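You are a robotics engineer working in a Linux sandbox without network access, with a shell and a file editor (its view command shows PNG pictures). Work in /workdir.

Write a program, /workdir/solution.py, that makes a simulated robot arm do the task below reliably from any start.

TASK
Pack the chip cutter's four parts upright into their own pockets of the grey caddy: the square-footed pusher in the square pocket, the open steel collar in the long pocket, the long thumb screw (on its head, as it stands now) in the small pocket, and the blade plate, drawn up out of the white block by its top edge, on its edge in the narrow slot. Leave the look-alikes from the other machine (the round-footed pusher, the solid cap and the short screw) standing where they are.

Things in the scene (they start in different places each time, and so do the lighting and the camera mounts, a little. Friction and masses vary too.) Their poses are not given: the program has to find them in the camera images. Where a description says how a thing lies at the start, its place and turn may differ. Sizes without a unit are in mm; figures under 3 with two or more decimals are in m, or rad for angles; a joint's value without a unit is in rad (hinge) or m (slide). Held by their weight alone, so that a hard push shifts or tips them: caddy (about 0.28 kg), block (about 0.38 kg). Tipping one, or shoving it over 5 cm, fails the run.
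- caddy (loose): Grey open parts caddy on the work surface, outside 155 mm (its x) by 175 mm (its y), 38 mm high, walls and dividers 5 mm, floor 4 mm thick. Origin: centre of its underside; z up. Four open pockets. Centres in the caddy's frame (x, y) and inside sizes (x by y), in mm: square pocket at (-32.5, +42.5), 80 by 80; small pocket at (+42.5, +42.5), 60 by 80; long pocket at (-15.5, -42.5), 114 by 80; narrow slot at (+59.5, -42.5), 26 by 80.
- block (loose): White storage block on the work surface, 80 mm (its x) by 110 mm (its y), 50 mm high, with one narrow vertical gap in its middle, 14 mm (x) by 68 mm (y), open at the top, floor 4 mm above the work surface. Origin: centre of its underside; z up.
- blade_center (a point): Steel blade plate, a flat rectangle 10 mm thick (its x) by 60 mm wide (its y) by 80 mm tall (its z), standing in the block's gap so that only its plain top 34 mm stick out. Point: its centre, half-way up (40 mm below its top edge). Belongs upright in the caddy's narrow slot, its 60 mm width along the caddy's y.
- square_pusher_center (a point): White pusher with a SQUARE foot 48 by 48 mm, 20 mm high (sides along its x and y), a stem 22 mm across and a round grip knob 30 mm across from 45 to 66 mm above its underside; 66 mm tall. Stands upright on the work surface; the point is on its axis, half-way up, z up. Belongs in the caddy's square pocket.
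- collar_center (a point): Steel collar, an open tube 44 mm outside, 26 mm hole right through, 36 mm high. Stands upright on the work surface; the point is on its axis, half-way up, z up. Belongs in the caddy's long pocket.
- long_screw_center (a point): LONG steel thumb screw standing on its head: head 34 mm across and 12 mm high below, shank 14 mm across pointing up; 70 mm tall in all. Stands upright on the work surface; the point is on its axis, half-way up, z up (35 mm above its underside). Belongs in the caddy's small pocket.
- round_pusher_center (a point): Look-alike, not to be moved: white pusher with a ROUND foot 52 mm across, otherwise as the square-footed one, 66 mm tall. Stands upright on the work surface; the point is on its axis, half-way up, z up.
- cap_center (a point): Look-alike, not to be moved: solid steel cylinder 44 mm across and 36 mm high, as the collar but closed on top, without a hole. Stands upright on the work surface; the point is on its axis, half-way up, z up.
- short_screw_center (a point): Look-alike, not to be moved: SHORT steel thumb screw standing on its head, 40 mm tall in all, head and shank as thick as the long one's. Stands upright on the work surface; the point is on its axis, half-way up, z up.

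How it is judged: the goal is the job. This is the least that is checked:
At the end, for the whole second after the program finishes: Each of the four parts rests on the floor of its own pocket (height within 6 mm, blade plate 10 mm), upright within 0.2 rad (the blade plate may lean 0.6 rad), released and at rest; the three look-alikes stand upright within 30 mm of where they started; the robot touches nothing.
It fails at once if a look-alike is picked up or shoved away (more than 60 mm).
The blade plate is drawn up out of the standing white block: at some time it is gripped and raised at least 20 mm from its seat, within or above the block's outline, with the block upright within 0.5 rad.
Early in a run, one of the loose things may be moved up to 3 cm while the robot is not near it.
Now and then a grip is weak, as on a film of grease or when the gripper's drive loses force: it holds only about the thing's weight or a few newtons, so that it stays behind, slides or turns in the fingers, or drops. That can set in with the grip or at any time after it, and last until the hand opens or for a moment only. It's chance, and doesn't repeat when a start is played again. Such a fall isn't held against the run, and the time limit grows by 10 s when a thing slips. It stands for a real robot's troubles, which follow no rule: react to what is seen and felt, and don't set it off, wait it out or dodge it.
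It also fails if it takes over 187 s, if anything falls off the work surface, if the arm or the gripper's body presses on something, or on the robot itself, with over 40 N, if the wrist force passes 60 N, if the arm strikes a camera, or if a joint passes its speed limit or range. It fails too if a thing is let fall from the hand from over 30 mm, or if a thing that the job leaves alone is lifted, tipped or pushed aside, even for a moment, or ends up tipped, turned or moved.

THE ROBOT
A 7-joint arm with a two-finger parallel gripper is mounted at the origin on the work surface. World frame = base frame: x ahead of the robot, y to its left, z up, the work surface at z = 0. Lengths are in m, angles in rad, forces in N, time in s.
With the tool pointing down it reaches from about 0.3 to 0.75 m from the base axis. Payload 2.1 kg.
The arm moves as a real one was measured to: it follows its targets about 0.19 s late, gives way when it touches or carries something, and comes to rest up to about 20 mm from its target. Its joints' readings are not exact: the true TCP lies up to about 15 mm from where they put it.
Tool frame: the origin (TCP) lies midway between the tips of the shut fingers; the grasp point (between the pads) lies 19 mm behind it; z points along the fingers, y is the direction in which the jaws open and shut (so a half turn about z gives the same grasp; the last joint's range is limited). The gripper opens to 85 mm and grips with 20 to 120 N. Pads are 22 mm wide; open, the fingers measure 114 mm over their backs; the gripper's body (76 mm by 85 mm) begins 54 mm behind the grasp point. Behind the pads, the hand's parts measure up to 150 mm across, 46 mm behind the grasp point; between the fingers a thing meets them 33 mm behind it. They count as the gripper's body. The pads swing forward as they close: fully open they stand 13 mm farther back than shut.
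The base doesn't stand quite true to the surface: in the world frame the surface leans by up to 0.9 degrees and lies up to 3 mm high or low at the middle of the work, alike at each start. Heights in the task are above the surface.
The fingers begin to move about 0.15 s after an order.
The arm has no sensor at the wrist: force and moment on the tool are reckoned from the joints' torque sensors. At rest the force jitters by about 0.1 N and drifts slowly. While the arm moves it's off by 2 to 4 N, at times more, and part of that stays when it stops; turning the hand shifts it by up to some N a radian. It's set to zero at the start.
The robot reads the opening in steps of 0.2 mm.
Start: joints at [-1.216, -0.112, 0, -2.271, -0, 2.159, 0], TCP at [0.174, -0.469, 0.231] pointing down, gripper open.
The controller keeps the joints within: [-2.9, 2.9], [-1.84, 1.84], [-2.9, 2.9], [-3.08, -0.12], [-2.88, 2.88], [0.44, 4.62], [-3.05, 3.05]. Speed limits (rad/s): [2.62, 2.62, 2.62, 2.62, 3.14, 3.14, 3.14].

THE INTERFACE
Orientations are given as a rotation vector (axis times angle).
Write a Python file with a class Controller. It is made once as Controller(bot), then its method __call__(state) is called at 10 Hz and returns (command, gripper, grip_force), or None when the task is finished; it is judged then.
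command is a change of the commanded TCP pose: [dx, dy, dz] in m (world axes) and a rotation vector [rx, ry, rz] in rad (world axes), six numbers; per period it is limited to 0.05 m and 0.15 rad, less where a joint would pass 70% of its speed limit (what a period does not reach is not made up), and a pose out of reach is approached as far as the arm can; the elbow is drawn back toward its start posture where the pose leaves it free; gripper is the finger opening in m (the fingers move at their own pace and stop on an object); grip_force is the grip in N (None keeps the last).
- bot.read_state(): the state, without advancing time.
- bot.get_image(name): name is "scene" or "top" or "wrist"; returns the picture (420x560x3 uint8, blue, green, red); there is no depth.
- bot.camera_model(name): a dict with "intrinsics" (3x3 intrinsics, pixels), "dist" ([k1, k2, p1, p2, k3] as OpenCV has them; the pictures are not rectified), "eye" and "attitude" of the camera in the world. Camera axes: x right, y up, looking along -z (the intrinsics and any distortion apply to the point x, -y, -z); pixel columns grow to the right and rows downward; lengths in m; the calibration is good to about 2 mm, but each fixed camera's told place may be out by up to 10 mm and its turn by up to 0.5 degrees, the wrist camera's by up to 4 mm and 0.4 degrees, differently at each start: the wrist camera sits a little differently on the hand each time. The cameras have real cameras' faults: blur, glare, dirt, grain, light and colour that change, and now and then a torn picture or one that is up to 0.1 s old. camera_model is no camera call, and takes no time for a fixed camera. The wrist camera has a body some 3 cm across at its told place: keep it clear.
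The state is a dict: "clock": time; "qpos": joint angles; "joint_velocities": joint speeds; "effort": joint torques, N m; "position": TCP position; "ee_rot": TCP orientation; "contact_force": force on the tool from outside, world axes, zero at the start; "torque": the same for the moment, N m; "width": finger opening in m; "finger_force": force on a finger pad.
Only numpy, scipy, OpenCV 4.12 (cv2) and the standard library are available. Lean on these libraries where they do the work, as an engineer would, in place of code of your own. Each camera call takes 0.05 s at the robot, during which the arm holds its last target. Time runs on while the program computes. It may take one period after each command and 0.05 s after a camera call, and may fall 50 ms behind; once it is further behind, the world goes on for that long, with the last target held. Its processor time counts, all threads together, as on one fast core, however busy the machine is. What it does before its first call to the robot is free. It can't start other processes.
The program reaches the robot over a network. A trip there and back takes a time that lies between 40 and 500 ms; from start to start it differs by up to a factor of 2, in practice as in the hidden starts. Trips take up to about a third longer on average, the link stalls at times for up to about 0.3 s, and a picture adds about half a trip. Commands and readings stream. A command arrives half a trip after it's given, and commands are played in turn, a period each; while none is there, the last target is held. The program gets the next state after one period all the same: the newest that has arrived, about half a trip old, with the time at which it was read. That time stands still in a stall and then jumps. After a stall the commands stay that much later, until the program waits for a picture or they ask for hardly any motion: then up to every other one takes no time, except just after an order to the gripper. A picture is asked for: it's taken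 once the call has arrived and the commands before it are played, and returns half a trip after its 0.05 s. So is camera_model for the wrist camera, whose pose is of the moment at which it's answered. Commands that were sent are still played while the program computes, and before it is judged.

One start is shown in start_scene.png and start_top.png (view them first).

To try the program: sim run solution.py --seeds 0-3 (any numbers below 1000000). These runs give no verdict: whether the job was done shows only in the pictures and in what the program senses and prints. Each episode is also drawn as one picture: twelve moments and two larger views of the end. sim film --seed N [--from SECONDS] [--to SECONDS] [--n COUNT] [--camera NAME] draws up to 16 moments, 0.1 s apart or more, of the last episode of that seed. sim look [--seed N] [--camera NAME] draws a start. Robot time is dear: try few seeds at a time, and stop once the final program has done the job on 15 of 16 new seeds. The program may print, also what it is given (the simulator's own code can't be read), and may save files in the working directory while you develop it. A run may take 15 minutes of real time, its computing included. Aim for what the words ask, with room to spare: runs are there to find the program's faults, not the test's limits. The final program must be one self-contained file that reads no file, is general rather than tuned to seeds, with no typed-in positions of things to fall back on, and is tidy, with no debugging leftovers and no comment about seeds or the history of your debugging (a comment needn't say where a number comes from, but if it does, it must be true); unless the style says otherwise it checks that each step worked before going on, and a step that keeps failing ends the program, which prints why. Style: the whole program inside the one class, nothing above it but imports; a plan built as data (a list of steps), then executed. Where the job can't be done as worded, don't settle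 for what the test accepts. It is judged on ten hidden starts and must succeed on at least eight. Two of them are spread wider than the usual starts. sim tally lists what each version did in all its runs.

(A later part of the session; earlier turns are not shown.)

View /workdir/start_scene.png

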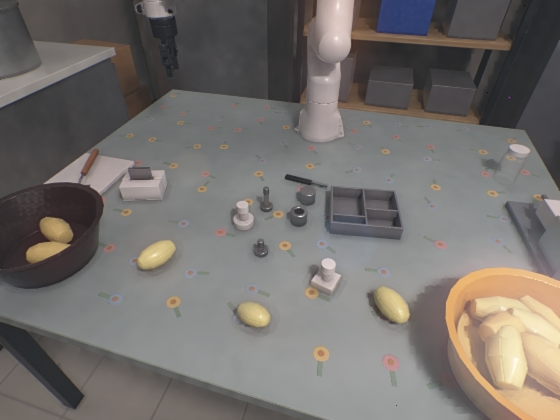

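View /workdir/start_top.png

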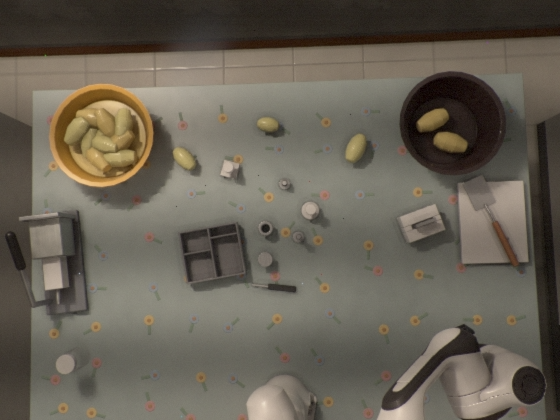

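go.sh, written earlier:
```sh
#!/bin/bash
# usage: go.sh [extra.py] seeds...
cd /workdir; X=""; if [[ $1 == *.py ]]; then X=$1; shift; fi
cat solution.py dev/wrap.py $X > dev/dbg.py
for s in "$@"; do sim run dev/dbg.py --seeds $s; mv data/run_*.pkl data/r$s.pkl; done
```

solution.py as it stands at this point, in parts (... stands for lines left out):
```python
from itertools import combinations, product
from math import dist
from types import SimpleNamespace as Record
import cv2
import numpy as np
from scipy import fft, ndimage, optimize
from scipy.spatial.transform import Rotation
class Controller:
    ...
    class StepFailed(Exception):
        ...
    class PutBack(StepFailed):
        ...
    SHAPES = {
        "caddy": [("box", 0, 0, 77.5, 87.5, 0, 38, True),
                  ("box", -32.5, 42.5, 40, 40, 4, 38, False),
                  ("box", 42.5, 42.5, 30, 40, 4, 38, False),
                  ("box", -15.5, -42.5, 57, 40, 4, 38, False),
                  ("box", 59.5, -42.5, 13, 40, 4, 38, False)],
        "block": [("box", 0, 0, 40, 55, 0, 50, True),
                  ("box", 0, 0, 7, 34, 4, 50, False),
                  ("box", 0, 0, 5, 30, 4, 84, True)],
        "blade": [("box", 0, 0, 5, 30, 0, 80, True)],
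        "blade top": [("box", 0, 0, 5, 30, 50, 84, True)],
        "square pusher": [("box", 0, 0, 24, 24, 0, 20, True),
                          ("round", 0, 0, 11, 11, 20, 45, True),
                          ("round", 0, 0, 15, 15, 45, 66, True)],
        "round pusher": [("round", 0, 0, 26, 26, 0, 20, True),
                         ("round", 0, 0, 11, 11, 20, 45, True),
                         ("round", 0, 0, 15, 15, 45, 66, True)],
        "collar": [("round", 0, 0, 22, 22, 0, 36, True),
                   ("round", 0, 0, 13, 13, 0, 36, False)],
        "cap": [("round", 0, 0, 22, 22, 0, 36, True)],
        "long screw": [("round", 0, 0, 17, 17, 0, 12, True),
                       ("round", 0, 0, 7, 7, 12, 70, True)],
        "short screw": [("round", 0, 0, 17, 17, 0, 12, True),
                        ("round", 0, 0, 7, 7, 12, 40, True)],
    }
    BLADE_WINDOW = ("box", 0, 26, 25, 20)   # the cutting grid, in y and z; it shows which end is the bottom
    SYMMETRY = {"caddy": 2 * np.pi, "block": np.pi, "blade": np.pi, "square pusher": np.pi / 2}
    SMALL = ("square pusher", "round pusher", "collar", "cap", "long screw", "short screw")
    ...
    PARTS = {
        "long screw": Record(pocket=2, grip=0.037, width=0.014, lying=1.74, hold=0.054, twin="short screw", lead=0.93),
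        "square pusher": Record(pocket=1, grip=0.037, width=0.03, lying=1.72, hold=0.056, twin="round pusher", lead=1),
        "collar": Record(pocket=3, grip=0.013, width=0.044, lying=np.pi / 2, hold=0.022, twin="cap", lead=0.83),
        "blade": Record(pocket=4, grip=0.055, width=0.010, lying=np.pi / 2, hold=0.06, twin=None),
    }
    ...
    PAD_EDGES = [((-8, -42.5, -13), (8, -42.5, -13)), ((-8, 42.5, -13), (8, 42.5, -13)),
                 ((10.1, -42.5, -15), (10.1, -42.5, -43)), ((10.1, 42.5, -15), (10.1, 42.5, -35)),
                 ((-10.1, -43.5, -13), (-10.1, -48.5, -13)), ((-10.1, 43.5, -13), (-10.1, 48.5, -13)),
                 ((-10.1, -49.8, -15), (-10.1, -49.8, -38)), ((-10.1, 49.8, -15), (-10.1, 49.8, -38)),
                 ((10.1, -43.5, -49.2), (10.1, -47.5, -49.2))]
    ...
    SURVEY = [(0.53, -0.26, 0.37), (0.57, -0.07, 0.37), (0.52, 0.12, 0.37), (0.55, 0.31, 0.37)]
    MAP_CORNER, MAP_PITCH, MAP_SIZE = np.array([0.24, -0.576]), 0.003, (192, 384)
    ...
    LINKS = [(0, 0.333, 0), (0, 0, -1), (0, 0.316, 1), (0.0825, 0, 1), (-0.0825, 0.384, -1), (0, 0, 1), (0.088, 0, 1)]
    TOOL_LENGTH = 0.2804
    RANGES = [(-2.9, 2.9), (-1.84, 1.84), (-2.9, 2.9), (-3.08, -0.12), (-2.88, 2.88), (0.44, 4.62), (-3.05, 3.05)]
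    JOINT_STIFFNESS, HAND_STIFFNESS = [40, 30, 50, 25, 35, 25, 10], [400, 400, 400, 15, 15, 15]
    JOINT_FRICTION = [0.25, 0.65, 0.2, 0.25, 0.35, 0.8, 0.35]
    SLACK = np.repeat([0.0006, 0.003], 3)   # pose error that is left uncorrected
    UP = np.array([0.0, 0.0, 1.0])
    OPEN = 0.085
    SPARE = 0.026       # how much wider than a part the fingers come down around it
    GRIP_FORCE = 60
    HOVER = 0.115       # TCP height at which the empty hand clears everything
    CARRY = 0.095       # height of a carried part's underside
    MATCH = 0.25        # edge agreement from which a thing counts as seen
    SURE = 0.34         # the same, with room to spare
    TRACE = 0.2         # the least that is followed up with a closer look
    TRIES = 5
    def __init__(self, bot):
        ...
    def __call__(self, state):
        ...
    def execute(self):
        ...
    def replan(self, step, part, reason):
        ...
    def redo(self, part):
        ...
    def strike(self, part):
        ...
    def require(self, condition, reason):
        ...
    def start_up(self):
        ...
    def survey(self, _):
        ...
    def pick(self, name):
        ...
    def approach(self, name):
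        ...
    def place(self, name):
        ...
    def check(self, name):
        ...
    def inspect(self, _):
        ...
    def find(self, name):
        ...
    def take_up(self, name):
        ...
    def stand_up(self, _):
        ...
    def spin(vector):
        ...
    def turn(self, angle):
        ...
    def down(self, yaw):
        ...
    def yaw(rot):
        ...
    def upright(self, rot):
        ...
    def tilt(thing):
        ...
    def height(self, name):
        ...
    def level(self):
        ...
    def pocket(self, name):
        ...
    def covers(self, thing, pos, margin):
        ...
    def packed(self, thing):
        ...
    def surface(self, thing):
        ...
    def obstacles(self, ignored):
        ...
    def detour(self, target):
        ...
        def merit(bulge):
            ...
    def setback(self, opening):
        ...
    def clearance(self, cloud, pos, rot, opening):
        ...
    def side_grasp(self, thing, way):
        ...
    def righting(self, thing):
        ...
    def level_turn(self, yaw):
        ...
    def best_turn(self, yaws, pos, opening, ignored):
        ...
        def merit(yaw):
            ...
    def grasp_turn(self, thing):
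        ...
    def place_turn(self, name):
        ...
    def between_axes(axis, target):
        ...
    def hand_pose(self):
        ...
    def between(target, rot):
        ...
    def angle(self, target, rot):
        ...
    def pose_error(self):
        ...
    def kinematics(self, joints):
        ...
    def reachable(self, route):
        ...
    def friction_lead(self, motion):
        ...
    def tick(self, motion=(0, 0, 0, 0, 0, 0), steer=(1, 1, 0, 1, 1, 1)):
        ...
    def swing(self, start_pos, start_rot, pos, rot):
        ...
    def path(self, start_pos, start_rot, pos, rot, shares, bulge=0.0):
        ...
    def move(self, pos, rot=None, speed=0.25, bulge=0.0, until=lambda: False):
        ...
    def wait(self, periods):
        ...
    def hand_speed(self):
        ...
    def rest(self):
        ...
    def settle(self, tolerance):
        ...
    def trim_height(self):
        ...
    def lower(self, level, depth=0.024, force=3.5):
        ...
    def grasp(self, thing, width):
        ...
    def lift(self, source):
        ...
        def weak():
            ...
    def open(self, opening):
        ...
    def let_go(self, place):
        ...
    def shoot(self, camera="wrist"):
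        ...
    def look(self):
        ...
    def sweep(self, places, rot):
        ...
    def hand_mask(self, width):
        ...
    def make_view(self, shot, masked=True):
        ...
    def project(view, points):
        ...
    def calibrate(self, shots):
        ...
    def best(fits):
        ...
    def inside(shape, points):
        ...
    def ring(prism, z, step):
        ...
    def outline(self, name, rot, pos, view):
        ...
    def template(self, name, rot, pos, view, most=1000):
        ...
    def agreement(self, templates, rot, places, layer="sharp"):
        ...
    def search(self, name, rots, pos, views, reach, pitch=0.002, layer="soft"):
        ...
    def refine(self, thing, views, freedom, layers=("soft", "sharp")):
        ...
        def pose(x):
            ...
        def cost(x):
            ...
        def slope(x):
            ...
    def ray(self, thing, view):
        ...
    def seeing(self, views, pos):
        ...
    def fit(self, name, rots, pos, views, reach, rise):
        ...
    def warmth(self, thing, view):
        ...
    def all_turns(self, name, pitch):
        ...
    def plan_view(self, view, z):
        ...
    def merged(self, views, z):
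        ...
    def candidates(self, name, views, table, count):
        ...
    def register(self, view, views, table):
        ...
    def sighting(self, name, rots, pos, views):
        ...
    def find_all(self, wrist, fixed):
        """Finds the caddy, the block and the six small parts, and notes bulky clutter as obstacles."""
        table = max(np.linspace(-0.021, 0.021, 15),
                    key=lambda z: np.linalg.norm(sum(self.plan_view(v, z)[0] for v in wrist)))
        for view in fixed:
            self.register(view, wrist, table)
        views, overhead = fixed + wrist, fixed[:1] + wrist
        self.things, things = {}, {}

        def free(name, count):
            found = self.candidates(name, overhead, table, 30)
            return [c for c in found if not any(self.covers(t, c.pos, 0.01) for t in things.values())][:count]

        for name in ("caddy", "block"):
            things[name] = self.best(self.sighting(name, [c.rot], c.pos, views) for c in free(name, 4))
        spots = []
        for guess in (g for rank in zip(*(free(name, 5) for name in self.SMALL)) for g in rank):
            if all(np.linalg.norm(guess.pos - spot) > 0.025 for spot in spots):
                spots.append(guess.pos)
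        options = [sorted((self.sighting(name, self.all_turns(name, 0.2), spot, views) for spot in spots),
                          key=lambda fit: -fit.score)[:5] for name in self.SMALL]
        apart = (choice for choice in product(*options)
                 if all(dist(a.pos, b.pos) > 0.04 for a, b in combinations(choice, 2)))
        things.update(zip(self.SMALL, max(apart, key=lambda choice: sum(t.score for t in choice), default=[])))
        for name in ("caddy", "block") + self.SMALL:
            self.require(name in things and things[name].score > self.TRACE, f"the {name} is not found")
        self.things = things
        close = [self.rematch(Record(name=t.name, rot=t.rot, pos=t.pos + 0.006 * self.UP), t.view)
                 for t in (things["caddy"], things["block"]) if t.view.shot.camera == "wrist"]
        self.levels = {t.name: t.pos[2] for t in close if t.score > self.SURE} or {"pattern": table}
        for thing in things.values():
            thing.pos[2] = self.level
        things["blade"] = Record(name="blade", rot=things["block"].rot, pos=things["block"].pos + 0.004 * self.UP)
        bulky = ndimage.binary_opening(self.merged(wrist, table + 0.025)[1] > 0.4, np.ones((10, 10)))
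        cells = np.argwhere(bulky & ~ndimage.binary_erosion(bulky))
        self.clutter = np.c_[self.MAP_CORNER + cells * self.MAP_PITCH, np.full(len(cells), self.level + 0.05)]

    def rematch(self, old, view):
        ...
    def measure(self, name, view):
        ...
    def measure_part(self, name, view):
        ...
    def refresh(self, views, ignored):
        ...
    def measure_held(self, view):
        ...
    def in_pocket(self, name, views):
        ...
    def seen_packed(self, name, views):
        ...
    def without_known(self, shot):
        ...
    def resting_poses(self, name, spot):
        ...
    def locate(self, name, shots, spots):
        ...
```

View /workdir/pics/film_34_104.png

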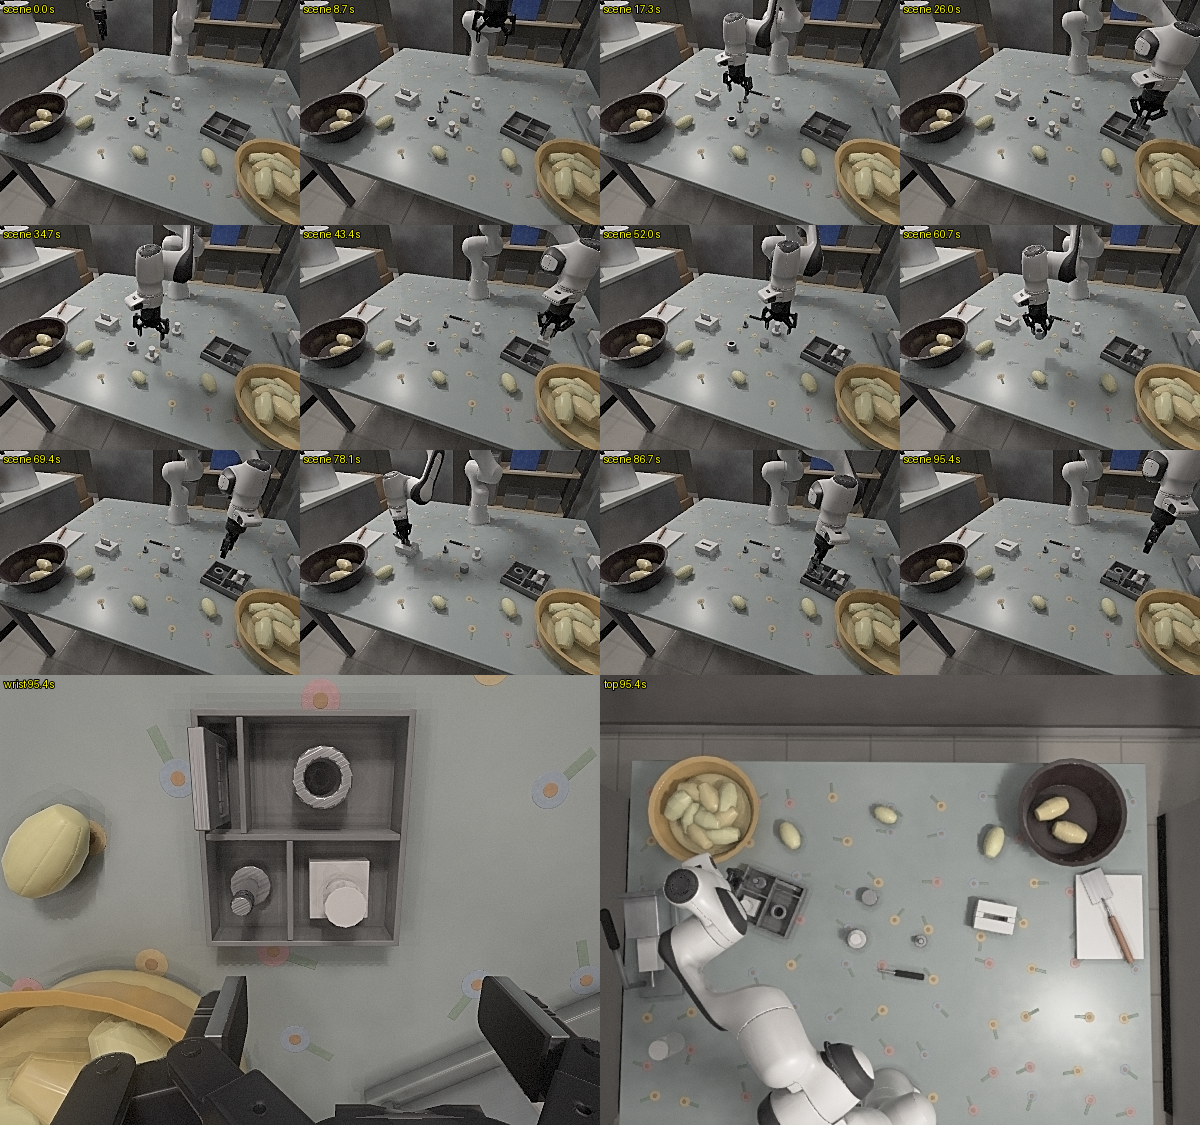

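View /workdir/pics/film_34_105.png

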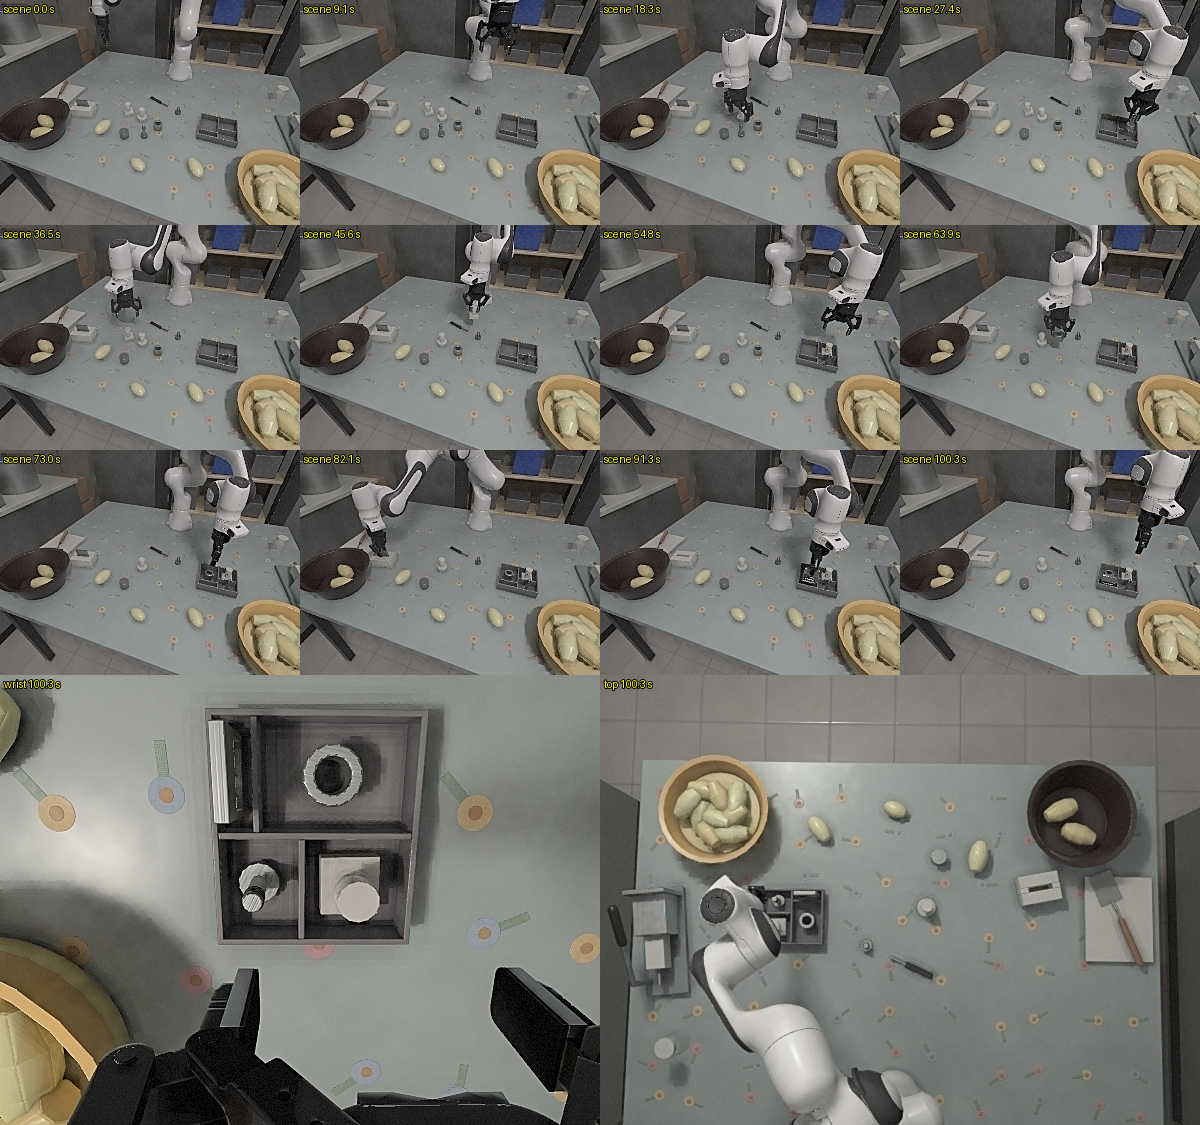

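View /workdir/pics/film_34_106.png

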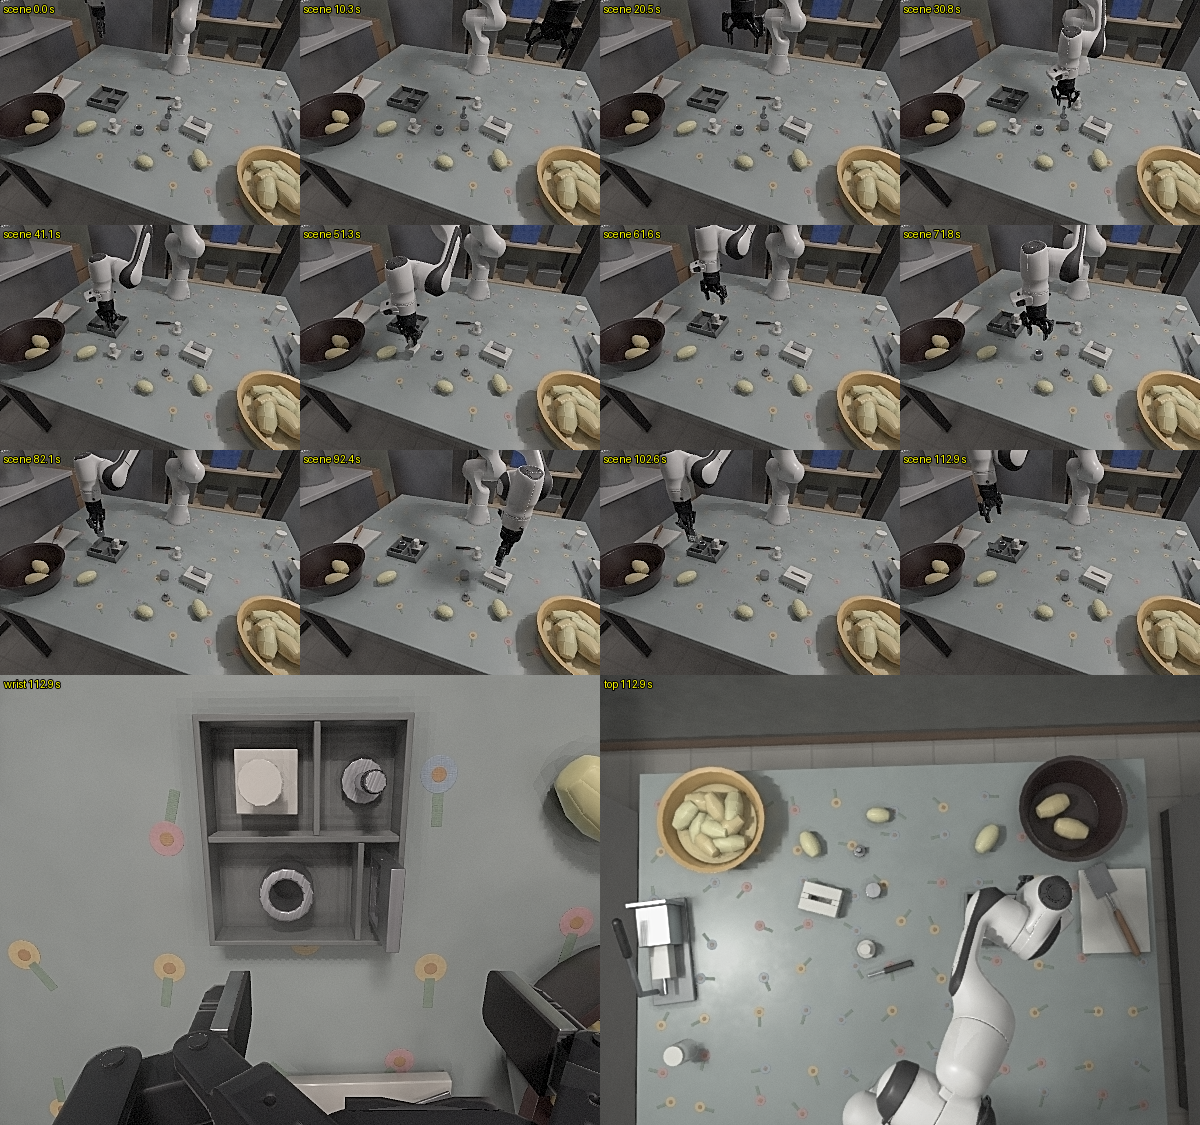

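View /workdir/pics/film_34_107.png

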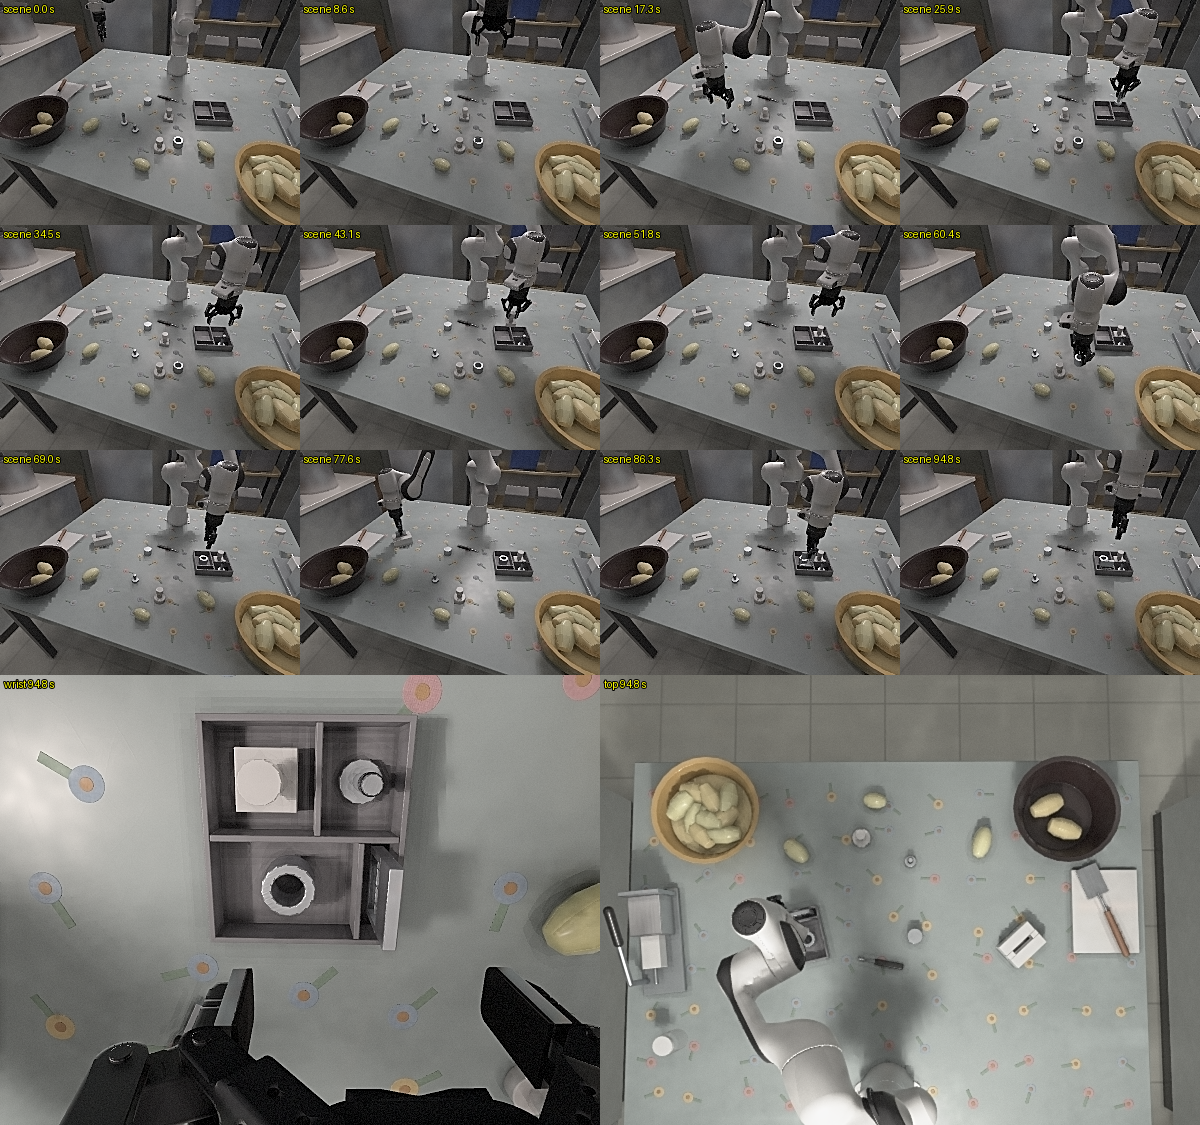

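```bash
cd /workdir && ls dev data; cat dev/go.sh dev/wrap.py dev/t4.py
```

```text
data:
d24.pkl
d27.pkl
d28.pkl
d29.pkl
p0.pkl
r11.pkl
r18.pkl
r20.pkl
r21.pkl
r22.pkl
r23.pkl
r25.pkl
r26.pkl
r27.pkl
r28.pkl
r29.pkl
r4.pkl
r6.pkl
r9.pkl
s11.pkl
s14.pkl
s18.pkl
s4.pkl
s6.pkl
s9.pkl

dev:
dbg.py
fr.py
fr2.py
fr3.py
go.sh
lv.py
mkdrop.py
off.py
pl.py
probe.py
probe2.py
rv.py
show.py
t1.py
t10.py
t2.py
t3.py
t4.py
t5.py
t6.py
t7.py
t8.py
t9.py
tr.py
vis.py
wrap.py
x_drop.py
x_ds.py
x_mo.py
x_skip.py
#!/bin/bash
# usage: go.sh [extra.py] seeds...
cd /workdir; X=""; if [[ $1 == *.py ]]; then X=$1; shift; fi
cat solution.py dev/wrap.py $X > dev/dbg.py
for s in "$@"; do sim run dev/dbg.py --seeds $s; mv data/run_*.pkl data/r$s.pkl; done

import pickle as _pk, time as _tm
np.set_printoptions(precision=4,suppress=True,linewidth=200)
_Base=Controller
class Controller(_Base):
    def __init__(s,bot):
        s.L=[];s.S=[];s.F=[];s.tag='';s.E=[];s.X=[]
        super().__init__(bot)
    def __call__(s,st):
        try: c=super().__call__(st)
        except Exception:
            import traceback;traceback.print_exc(file=__import__('sys').stdout);c=None
        s.L.append(dict(st,goal=s.goal_pos,trim=s.trim,err=s.pose_error(),op=s.opening,tag=s.tag))
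        if c is None:
            for x in s.S: x['image']=cv2.imencode('.png',x['image'])[1]
        if c is None: _pk.dump(dict(L=s.L,S=s.S,F=s.F,E=s.E,X=s.X,model=(None,None,s.mount.eye),cams={k:dict(lens=v.lens,eye=v.eye,rot=v.rot) for k,v in s.cameras.items()},told=s.told),open('/workdir/data/run_%d.pkl'%(_tm.time()*1000),'wb'))
        return c
    def start_up(s):
        super().start_up(); s.told=s.mount.eye.copy()
    def shoot(s,cam='wrist'):
        r=super().shoot(cam)
        if cam!='wrist':
            s.X.append((cam,s.lastimg,s.bot.camera_model(cam),s.state));return r
        r.idx=len(s.S)
        s.S.append(dict(image=s.bot.last if hasattr(s.bot,'last') else None,st=s.state,tag=s.tag)); s.S[-1]['image']=s.lastimg; return r
    def refine(s,th,views,*a,**k):
        r=super().refine(th,views,*a,**k)
        s.F.append((vars(r).copy(),[getattr(v.shot,'idx',-1) for v in views]));return r
    def measure(s,name,view,*a):
        old=s.things[name];r=super().measure(name,view,*a)
        print('   measure',name,r.pos,'d',(r.pos-old.pos)*1000,'yaw %.2f sc %.2f'%(s.yaw(r.rot),r.score));return r
    def find_all(s,*v):
        super().find_all(*v);print('   found',' '.join('%s %.2f'%(t.name,t.score) for t in s.things.values() if hasattr(t,'score')),s.level)
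    def lower(s,*a):
        s.tag+='/lower';g=yield from super().lower(*a);print('   gap %.1f mm'%(g*1000),'err',s.pose_error()[[0,1,3,4,5]]);s.tag=s.tag[:-6];return g
    def grasp(s,*a):
        e=s.pose_error();yield from super().grasp(*a);print('   closed',round(s.state['width'],4),round(s.state['finger_force'],1),e)
    def measure_held(s,v):
        p=s.held.pos;n=len(s.F);super().measure_held(v);print('   held',p*1000,s.held.pos*1000,'tilt %.2f'%(np.pi-s.tilt(s.held)),['%.2f'%f[0]['score'] for f in s.F[n:]]);del s.F[n:]
    def measure_part(s,name,v):
        n=len(s.F);super().measure_part(name,v);print('   fits',' '.join('%s %.2f'%(f[0]['name'],f[0]['score']) for f in s.F[n+4:n+5]))
    def seen_packed(s,name,v):
        n=len(s.F);r=super().seen_packed(name,v);f=max((x[0] for x in s.F[n:]),key=lambda x:x['score']);print('   packed',name,r,'%.2f'%f['score'],(f['pos']-s.pocket(name))@s.things['caddy'].rot*1000,'tilt %.2f'%s.tilt(Record(**f)));return r
    def locate(s,name,*a):
        s.E.append(('locate',name,{k:vars(v).copy() for k,v in s.things.items()},s.level,[x.idx for x in a[0]],a[1]))
        t=super().locate(name,*a);print('   located',t.pos,'axis',t.rot[:,2],'%.2f'%t.score);return t
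    def righting(s,t):
        w=super().righting(t);print('   way',w.lean,w.flip,w.spot,w.yaw,w.merit);return w
def _mk(n):
    def f(s,p):
        s.tag=n+' '+str(p);print('%.1f %s'%(s.state['clock'],s.tag));return (yield from getattr(_Base,n)(s,p))
    return f
for _n in ('survey','pick','place','check','find','stand_up','take_up','inspect'):
    if hasattr(_Base,_n): setattr(Controller,_n,_mk(_n))
class _Bot:
    def __init__(s,b,c): s.b=b;s.c=c
    def __getattr__(s,n): return getattr(s.b,n)
    def get_image(s,n): s.c.lastimg=s.b.get_image(n);return s.c.lastimg
_i=Controller.__init__
def _init(s,bot): _i(s,_Bot(bot,s))
Controller.__init__=_init
from off import *
for f in sys.argv[1:]:
    c,S,d=load(f);S=S[:4];t=time.process_time();c.calibrate(S);V=[c.make_view(s) for s in S];X=[c.make_view(s) for s in c.fixed];e=[x.eye for x in X]
    try:c.find_all(V,X)
    except c.StepFailed as ex: print('FAIL',ex);continue
    print(f,round(time.process_time()-t,2),'%.4f'%c.level,[(x.eye-a)[:2]*1e3 for x,a in zip(X,e)],c.things['caddy'].score,c.things['block'].pos,c.things['block'].score)
    for row in c.options:
        print('  %-14s'%row[0].name,' '.join('%s(%d %d) %.2f |'%('*' if r is c.things.get(r.name) else '',*r.pos[:2]*1000,r.score) for r in row[:5]))
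```

```bash
cd /workdir && cat dev/off.py; cat > dev/x_sv.py <<'E'

_i2=Controller.__init__
def _init2(s,bot):
    _i2(s,bot); s.plan=s.plan[:1]
Controller.__init__=_init2
E
sed -i 's/def lower(s,\*a):/def lower(s,*a,**k):/; s/super().lower(\*a)/super().lower(*a,**k)/' dev/wrap.py
dev/go.sh dev/x_sv.py 106
```

```text
import sys,pickle,time,numpy as np,cv2;sys.path.insert(0,'/workdir')
from solution import *
np.set_printoptions(precision=4,suppress=True,linewidth=200)
_l,_i=pickle.load(open('/workdir/data/s4.pkl','rb'));MODEL,ST0=_i[2][2],_i[2][3]
class Bot:
    def camera_model(s,n): return MODEL if n=='wrist' else s.M.get(n,MODEL)
    def get_image(s,n): return s.im
    def read_state(s): return s.st
def ctl(X=()):
    b=Bot();b.M={x[0]:x[2] for x in X};c=Controller(b);c.state=ST0;c.start_up();return c
def shot(c,im,st,n='wrist'):
    c.bot.im,c.bot.st=im,st;r=c.shoot(n);r.image=cv2.remap(im,*c.cameras[n].maps,cv2.INTER_LINEAR);return r
def load(f):
    d=pickle.load(open(f'/workdir/data/{f}.pkl','rb'));X=d.get('X',[])[:2] if isinstance(d,dict) else d[1][:2];c=ctl(X);c.fixed=[shot(c,x[1],x[3],x[0]) for x in sorted(X,key=lambda x:x[0]!='top')]
    W=[(i['image'] if i['image'].ndim==3 else cv2.imdecode(i['image'],1),i['st']) for i in d['S']] if isinstance(d,dict) else [(i[1],i[3]) for i in d[1] if i[0]=='wrist']
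    return c,[shot(c,*w) for w in W],d
def draw(c,im,th,v,col=(0,0,255),k=1):
    p,_=c.outline(th.name,th.rot,th.pos,v)
    for q in c.project(v,p@th.rot.T+th.pos): cv2.circle(im,tuple(int(round(a)) for a in (q+.5)*k-.5),k//2,col,-1)
def grid(ims,n):
    ims=list(ims)+[ims[0]*0]*(-len(ims)%n);return np.vstack([np.hstack(ims[i:i+n]) for i in range(0,len(ims),n)])
seed 106: ran (28.39 s, 4.62 s of it while the program computed)
  peaks (forces smoothed over 0.04 s; joint_speed as a share of its limit): {'wrist_N': 1.34, 'joint_speed': 0.27}
  printed:
    0.0 survey None
    11.5 s: 'survey' failed: the square pusher is not found
    11.5 survey None
       found caddy 0.50 block 0.55 square pusher 0.52 round pusher 0.56 collar 0.52 cap 0.52 long screw 0.47 short screw 0.31 0.0009111804593260832
    All four parts are packed.
seed 106 drawn, picture: /workdir/pics/film_35_106.png
1 run
```

```bash
cd /workdir/dev && cat > t11.py <<'E'
from off import *
f=sys.argv[1]
c,S,d=load(f);S=S[:4];c.calibrate(S);V=[c.make_view(s) for s in S];X=[c.make_view(s) for s in c.fixed];e=[x.eye for x in X]
log=[];o=c.sighting
def sg(n,r,p,v):
    t=o(n,r,p,v);log.append(t);return t
c.sighting=sg
try:c.find_all(V,X)
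except c.StepFailed as ex: print('FAIL',ex)
print([(x.eye-a)[:2]*1e3 for x,a in zip(X,e)])
for n in c.SHAPES:
    print(n,' '.join('(%d %d %d) %.2f |'%(*t.pos*1000,t.score) for t in sorted(log,key=lambda t:-t.score) if t.name==n)[:200])
cv2.imwrite('../pics/a.png',grid([s.image for s in c.fixed+S],3))
E
python3 t11.py r106
```

View /workdir/pics/a.png

```text
FAIL the square pusher is not found
[array([15., -6.]), array([30.,  0.])]
caddy (495 -300 -9) 0.51 | (420 -285 -9) 0.28 | (493 -386 -9) 0.24 | (496 -216 -9) 0.22 |
block (573 206 -9) 0.55 | (576 209 -9) 0.41 | (551 213 -9) 0.27 | (447 -575 -9) 0.13 |
blade 
blade top 
square pusher (687 -171 -9) 0.52 | (423 79 -9) 0.39 | (658 -57 -9) 0.29 | (597 53 -9) 0.24 | (519 38 -9) 0.22 | (386 -300 -9) 0.21 | (704 -198 -9) 0.18 | (411 -574 -9) 0.16 |
round pusher (425 80 -9) 0.57 | (687 -171 -9) 0.41 | (662 -48 -9) 0.33 | (597 54 -9) 0.29 | (512 31 -9) 0.25 | (386 -300 -9) 0.20 | (704 -197 -9) 0.16 | (410 -574 -9) 0.13 |
collar (667 -50 -9) 0.54 | (592 49 -9) 0.39 | (423 84 -9) 0.29 | (700 -171 -9) 0.28 | (513 36 -9) 0.26 | (708 -185 -9) 0.24 | (377 -306 -9) 0.22 | (410 -558 -9) 0.13 |
cap (594 53 -9) 0.53 | (666 -50 -9) 0.46 | (426 86 -9) 0.36 | (700 -170 -9) 0.30 | (519 33 -9) 0.30 | (377 -307 -9) 0.24 | (695 -188 -9) 0.23 | (410 -563 -9) 0.17 |
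long screw (519 29 -9) 0.49 | (421 78 -9) 0.29 | (672 -56 -9) 0.27 | (710 -181 -9) 0.23 | (600 57 -9) 0.22 | (672 -186 -9) 0.18 | (401 -571 -9) 0.14 | (371 -272 -9) -0.05 |
short screw (520 29 -9) 0.41 | (669 -54 -9) 0.35 | (421 78 -9) 0.34 | (709 -181 -9) 0.28 | (590 59 -9) 0.24 | (717 -204 -9) 0.23 | (402 -571 -9) 0.13 | (375 -294 -9) -0.05 |
```

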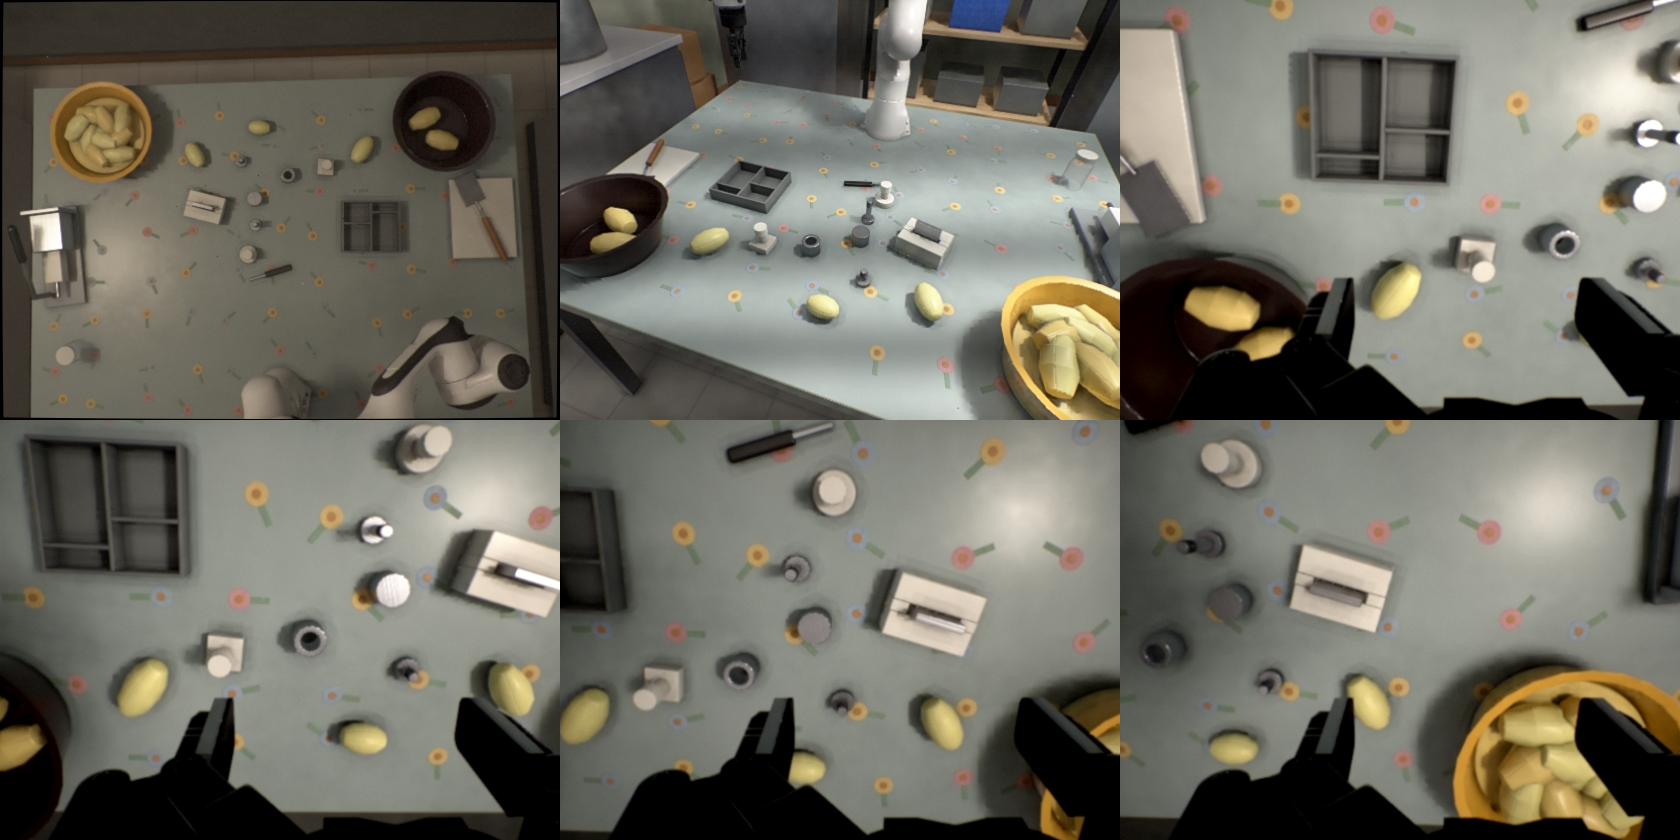

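```bash
cd /workdir/dev && cat > t12.py <<'E'
from off import *
from scipy import ndimage
c,S,d=load('r106');S=S[:4];c.calibrate(S);V=[c.make_view(s) for s in S];X=[c.make_view(s) for s in c.fixed]
tb=-0.009
for v in X:c.register(v,V,tb)
c.things={}
for n in ('long screw','short screw'):
    print(n,[tuple(np.int32(g.pos[:2]*1000).tolist()) for g in c.candidates(n,X[:1]+V,tb,30)])
w=c.merged(X[:1]+V,tb)[1]
i,j=np.int32((np.array([.71,.09])-c.MAP_CORNER)/.003)
print(np.int32(w[i-7:i+8,j-9:j+10]*9.9))
for n in ('long screw','short screw'):
    t=c.sighting(n,[np.eye(3)],np.array([.71,.09,tb]),X+V);print(n,t.pos,t.score)
    for v in X+V:
        t=c.sighting(n,[np.eye(3)],np.array([.71,.09,tb]),[v]);print('   ',t.pos,t.score)
E
python3 t12.py; python3 t11.py r23 | cut -c1-220;  python3 t11.py r22| cut -c1-220
```

```text
long screw [(519, 30), (669, -53), (417, 75), (597, 54), (690, -212), (714, 84), (540, -260), (558, -320), (693, -176), (426, 45), (554, -374), (554, -351), (504, -348), (665, -80), (267, -149), (449, -254), (474, -257), (447, -345), (564, -227), (411, -564), (750, -167), (554, -404), (525, -314), (438, -224), (540, 171), (354, 372), (564, 249), (432, -311), (750, -17), (264, 243)]
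short screw [(669, -50), (558, -317), (690, -212), (417, 75), (519, 30), (597, 54), (714, 87), (540, -260), (564, -227), (693, -176), (426, 45), (261, 246), (669, -80), (554, -351), (504, -348), (554, -377), (264, -149), (441, -345), (750, -17), (474, -257), (750, -164), (452, -257), (554, -404), (435, -221), (495, -224), (525, -314), (411, -564), (452, 522), (432, -398), (435, -311)]
[[0 0 0 0 0 0 0 0 0 0 0 0 0 0 0 0 0 0 0]
 [0 0 0 0 0 0 0 0 0 0 0 0 0 0 0 0 0 0 0]
 [0 0 0 0 0 0 0 0 0 0 0 0 0 0 0 0 0 0 0]
 [0 0 0 0 0 0 0 0 0 0 0 0 0 0 0 0 0 0 0]
 [0 0 0 0 0 0 0 0 0 0 0 0 0 0 0 0 0 0 0]
 [0 0 0 0 0 0 0 0 0 0 0 0 0 0 0 0 0 0 0]
 [0 0 0 0 0 0 0 0 0 0 0 0 0 0 0 0 0 0 0]
 [0 0 0 0 0 0 0 0 0 0 0 0 0 0 0 0 0 0 0]
 [0 0 0 0 0 0 0 0 0 0 0 0 0 0 0 0 0 0 0]
 [0 0 0 0 0 0 0 0 0 0 0 0 0 0 0 0 0 0 0]
 [0 0 0 0 0 0 0 0 0 0 0 0 0 0 0 0 0 0 0]
 [0 0 0 0 0 0 0 0 0 0 0 0 0 0 0 1 2 2 2]
 [0 0 0 0 0 0 0 0 0 0 0 0 0 0 1 2 3 3 4]
 [0 0 0 0 0 0 0 0 0 0 0 0 0 1 2 3 4 5 6]
 [0 0 0 0 0 0 0 0 0 0 0 0 1 2 3 4 5 6 7]]
long screw [ 0.717  0.09  -0.009] 0.2375763819686004
    [ 0.711  0.068 -0.009] 0.1920887844430076
    [ 0.715  0.092 -0.009] 0.1723317818509208
    [ 0.705  0.078 -0.009] 0.2143015464146932
    [ 0.716  0.089 -0.009] 0.2041667327284813
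    [ 0.72   0.093 -0.009] 0.20298843582471213
    [ 0.717  0.09  -0.009] 0.21391764283180237
short screw [ 0.718  0.089 -0.009] 0.3203131822603089
    [ 0.714  0.068 -0.009] 0.22255659765667385
    [ 0.714  0.092 -0.009] 0.24988917509714764
    [ 0.705  0.077 -0.009] 0.27927182614803314
    [ 0.709  0.083 -0.009] 0.2685714016358058
    [ 0.72   0.093 -0.009] 0.3022199372450511
    [ 0.718  0.089 -0.009] 0.29039735595385235
[array([18.,  0.]), array([33., -9.])]
caddy (474 369 -2) 0.50 | (473 369 -12) 0.50 | (414 393 -12) 0.30 | (444 289 -12) 0.22 |
block (518 -214 -2) 0.49 | (483 -209 -12) 0.37 | (440 -193 -12) 0.20 | (567 -575 -12) 0.13 |
blade 
blade top 
square pusher (542 -87 -2) 0.53 | (725 -108 -12) 0.35 | (537 165 -12) 0.31 | (474 65 -12) 0.26 | (408 -88 -12) 0.25 | (609 420 -12) 0.21 | (387 -298 -12) 0.21 | (721 19 -12) 0.20 | (269 386 -12) 0.10 | (272 -140 -1
round pusher (725 -108 -2) 0.47 | (542 -87 -12) 0.41 | (537 166 -12) 0.38 | (405 -88 -12) 0.31 | (474 65 -12) 0.28 | (729 17 -12) 0.21 | (387 -298 -12) 0.21 | (610 420 -12) 0.20 | (268 384 -12) 0.12 | (273 -140 -1
collar (545 160 -2) 0.59 | (410 -94 -12) 0.40 | (477 64 -12) 0.34 | (549 -91 -12) 0.28 | (703 -92 -12) 0.26 | (717 17 -12) 0.25 | (376 -303 -12) 0.21 | (623 428 -12) 0.21 | (263 392 -12) 0.15 | (263 -142 -12
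cap (410 -94 -2) 0.59 | (546 163 -12) 0.52 | (476 63 -12) 0.39 | (708 -116 -12) 0.32 | (549 -91 -12) 0.31 | (720 19 -12) 0.30 | (376 -303 -12) 0.22 | (625 427 -12) 0.20 | (264 389 -12) 0.20 | (283 -149 -1
long screw (722 29 -2) 0.40 | (478 61 -12) 0.34 | (547 -86 -12) 0.33 | (546 170 -12) 0.31 | (723 -99 -12) 0.23 | (389 -67 -12) 0.22 | (267 -142 -12) 0.19 | (382 -292 -12) -0.07 | (598 416 -12) -0.14 | (262 392 -
short screw (476 60 -2) 0.42 | (546 169 -12) 0.39 | (547 -86 -12) 0.39 | (730 21 -12) 0.33 | (750 -110 -12) 0.27 | (406 -95 -12) 0.24 | (264 -144 -12) 0.22 | (382 -294 -12) -0.06 | (623 425 -12) -0.17 | (262 394 
[array([18., -6.]), array([36., -9.])]
caddy (550 -217 -3) 0.53 | (545 -222 -12) 0.41 | (487 -226 -12) 0.27 | (537 -132 -12) 0.25 |
block (541 362 -3) 0.47 | (543 363 -12) 0.36 | (504 348 -12) 0.36 | (493 344 -12) 0.20 |
blade 
blade top 
square pusher (565 29 -3) 0.50 | (661 68 -12) 0.38 | (485 18 -12) 0.28 | (673 -52 -12) 0.25 | (677 -70 -12) 0.24 | (458 -76 -12) 0.23 | (411 89 -12) 0.22 | (407 -574 -12) 0.17 | (713 -357 -12) 0.13 | (552 -577 -12)
round pusher (661 68 -3) 0.52 | (566 27 -12) 0.40 | (490 13 -12) 0.31 | (678 -60 -12) 0.29 | (678 -68 -12) 0.28 | (412 89 -12) 0.26 | (458 -76 -12) 0.25 | (404 -575 -12) 0.15 | (714 -358 -12) 0.14 | (253 0 -12) 0.
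collar (492 13 -3) 0.55 | (680 -63 -12) 0.47 | (681 -63 -12) 0.38 | (408 91 -12) 0.29 | (454 -77 -12) 0.27 | (650 73 -12) 0.25 | (550 35 -12) 0.24 | (733 -377 -12) 0.17 | (562 -557 -12) 0.14 | (251 2 -12) 0.
cap (683 -62 -3) 0.61 | (492 13 -12) 0.49 | (681 -63 -12) 0.46 | (409 89 -12) 0.35 | (455 -75 -12) 0.34 | (649 79 -12) 0.30 | (567 23 -12) 0.29 | (251 4 -12) 0.20 | (727 -381 -12) 0.18 | (410 -584 -12) 0.
long screw (453 -74 -3) 0.42 | (408 89 -12) 0.33 | (488 12 -12) 0.33 | (558 23 -12) 0.24 | (655 61 -12) 0.23 | (686 -65 -12) 0.22 | (657 -75 -12) 0.21 | (394 -572 -12) 0.14 | (269 13 -12) -0.12 | (759 -371 -12) 
short screw (408 88 -3) 0.42 | (488 11 -12) 0.37 | (453 -74 -12) 0.37 | (573 45 -12) 0.29 | (653 68 -12) 0.25 | (656 -74 -12) 0.25 | (656 -73 -12) 0.23 | (397 -571 -12) 0.14 | (759 -371 -12) -0.08 | (551 -557 -12
```

```bash
cd /workdir && cp solution.py dev/v_before.py && cat > dev/t13.py <<'E'
from off import *
import glob,os
for f in sorted(os.path.basename(p)[:-4] for p in glob.glob('/workdir/data/[rs]*.pkl')):
    try: c,S,d=load(f)
    except Exception as e: print(f,'skip');continue
    if len(c.fixed)<2: print(f,'nofixed');continue
    S=S[:4];t=time.process_time();c.calibrate(S);V=[c.make_view(s) for s in S];X=[c.make_view(s) for s in c.fixed]
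    try:c.find_all(V,X)
    except c.StepFailed as ex: print(f,'FAIL',ex);continue
    print(f,'%.1fs'%(time.process_time()-t),' '.join('(%d %d %.2f)'%(*c.things[n].pos[:2]*1000,c.things[n].score) for n in c.SMALL))
E
cd dev && python3 t13.py > /tmp/a.txt; cd .. && python3 - <<'E'
s=open('solution.py').read()
def rep(a,b):
    global s
    assert s.count(a)==1,a
    s=s.replace(a,b)
rep('zip(*(free(name, 5) for name in self.SMALL))','zip(*(free(name, 12) for name in self.SMALL))')
rep('self.all_turns(name, 0.2), spot, views) for spot in spots),\n                          key=lambda fit: -fit.score)[:5]','self.all_turns(name, 0.2), spot, views) for spot in spots[:16]),\n                          key=lambda fit: -fit.score)[:6]')
open('solution.py','w').write(s)
E
cd dev && python3 t13.py > /tmp/b.txt; cat /tmp/a.txt; echo; cat /tmp/b.txt; awk 'length>120' ../solution.py
```

```text
r106 FAIL the square pusher is not found
r11 nofixed
r18 nofixed
r20 nofixed
r21 nofixed
r22 3.5s (565 29 0.50) (661 68 0.52) (492 13 0.55) (683 -62 0.61) (453 -74 0.42) (408 88 0.42)
r23 3.0s (542 -87 0.53) (725 -108 0.47) (545 160 0.59) (410 -94 0.59) (722 29 0.40) (476 60 0.42)
r25 nofixed
r26 nofixed
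r27 3.3s (554 28 0.50) (416 -66 0.53) (604 132 0.57) (706 -60 0.57) (492 115 0.40) (716 25 0.37)
r28 3.2s (484 -64 0.49) (705 76 0.47) (673 -1 0.56) (601 -30 0.56) (482 121 0.43) (610 68 0.41)
r29 3.6s (678 160 0.45) (508 -40 0.54) (718 76 0.55) (440 36 0.52) (622 -169 0.30) (545 -111 0.39)
r4 nofixed
r6 nofixed
r9 nofixed
s11 2.7s (501 -75 0.51) (418 -111 0.52) (620 -12 0.58) (542 79 0.60) (579 148 0.41) (579 -99 0.41)
s14 3.1s (599 -7 0.48) (544 -85 0.55) (480 173 0.57) (704 -74 0.59) (462 41 0.41) (425 98 0.39)
s18 3.1s (543 27 0.54) (453 60 0.55) (635 -31 0.49) (721 -44 0.44) (442 -18 0.37) (670 79 0.37)
s4 3.0s (545 -46 0.51) (450 84 0.57) (646 -38 0.58) (739 -99 0.56) (533 24 0.43) (695 71 0.40)
s6 3.0s (587 -17 0.46) (753 -47 0.50) (504 -82 0.55) (427 -44 0.58) (550 80 0.42) (469 45 0.44)
s9 3.1s (528 117 0.53) (595 50 0.50) (471 -36 0.55) (668 -55 0.50) (445 -151 0.43) (678 107 0.34)

r106 4.0s (687 -171 0.52) (425 80 0.57) (667 -50 0.54) (594 53 0.53) (519 29 0.49) (718 89 0.32)
r11 nofixed
r18 nofixed
r20 nofixed
r21 nofixed
r22 4.2s (565 29 0.50) (661 68 0.52) (492 13 0.55) (683 -62 0.61) (453 -74 0.42) (408 88 0.42)
r23 4.1s (542 -87 0.53) (725 -108 0.47) (545 160 0.59) (410 -94 0.59) (722 29 0.40) (476 60 0.42)
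r25 nofixed
r26 nofixed
r27 4.3s (554 28 0.50) (416 -66 0.53) (604 132 0.57) (706 -60 0.57) (492 115 0.40) (716 25 0.37)
r28 4.2s (484 -64 0.49) (705 76 0.47) (673 -1 0.56) (601 -30 0.56) (482 121 0.43) (610 68 0.41)
r29 4.1s (678 160 0.45) (508 -40 0.54) (718 76 0.55) (440 36 0.52) (622 -169 0.30) (545 -111 0.39)
r4 nofixed
r6 nofixed
r9 nofixed
s11 4.0s (501 -75 0.51) (418 -111 0.52) (620 -12 0.58) (542 79 0.60) (579 148 0.41) (579 -99 0.41)
s14 4.1s (599 -7 0.48) (544 -85 0.55) (480 173 0.57) (704 -74 0.59) (462 41 0.41) (425 98 0.39)
s18 4.2s (543 27 0.54) (453 60 0.55) (635 -31 0.49) (721 -44 0.44) (442 -18 0.37) (670 79 0.37)
s4 3.9s (545 -46 0.51) (450 84 0.57) (646 -38 0.58) (739 -99 0.56) (533 24 0.43) (695 71 0.40)
s6 4.2s (587 -17 0.46) (753 -47 0.50) (504 -82 0.55) (427 -44 0.58) (550 80 0.42) (469 45 0.44)
s9 4.2s (528 117 0.53) (595 50 0.50) (471 -36 0.55) (668 -55 0.50) (445 -151 0.43) (678 107 0.34)
```

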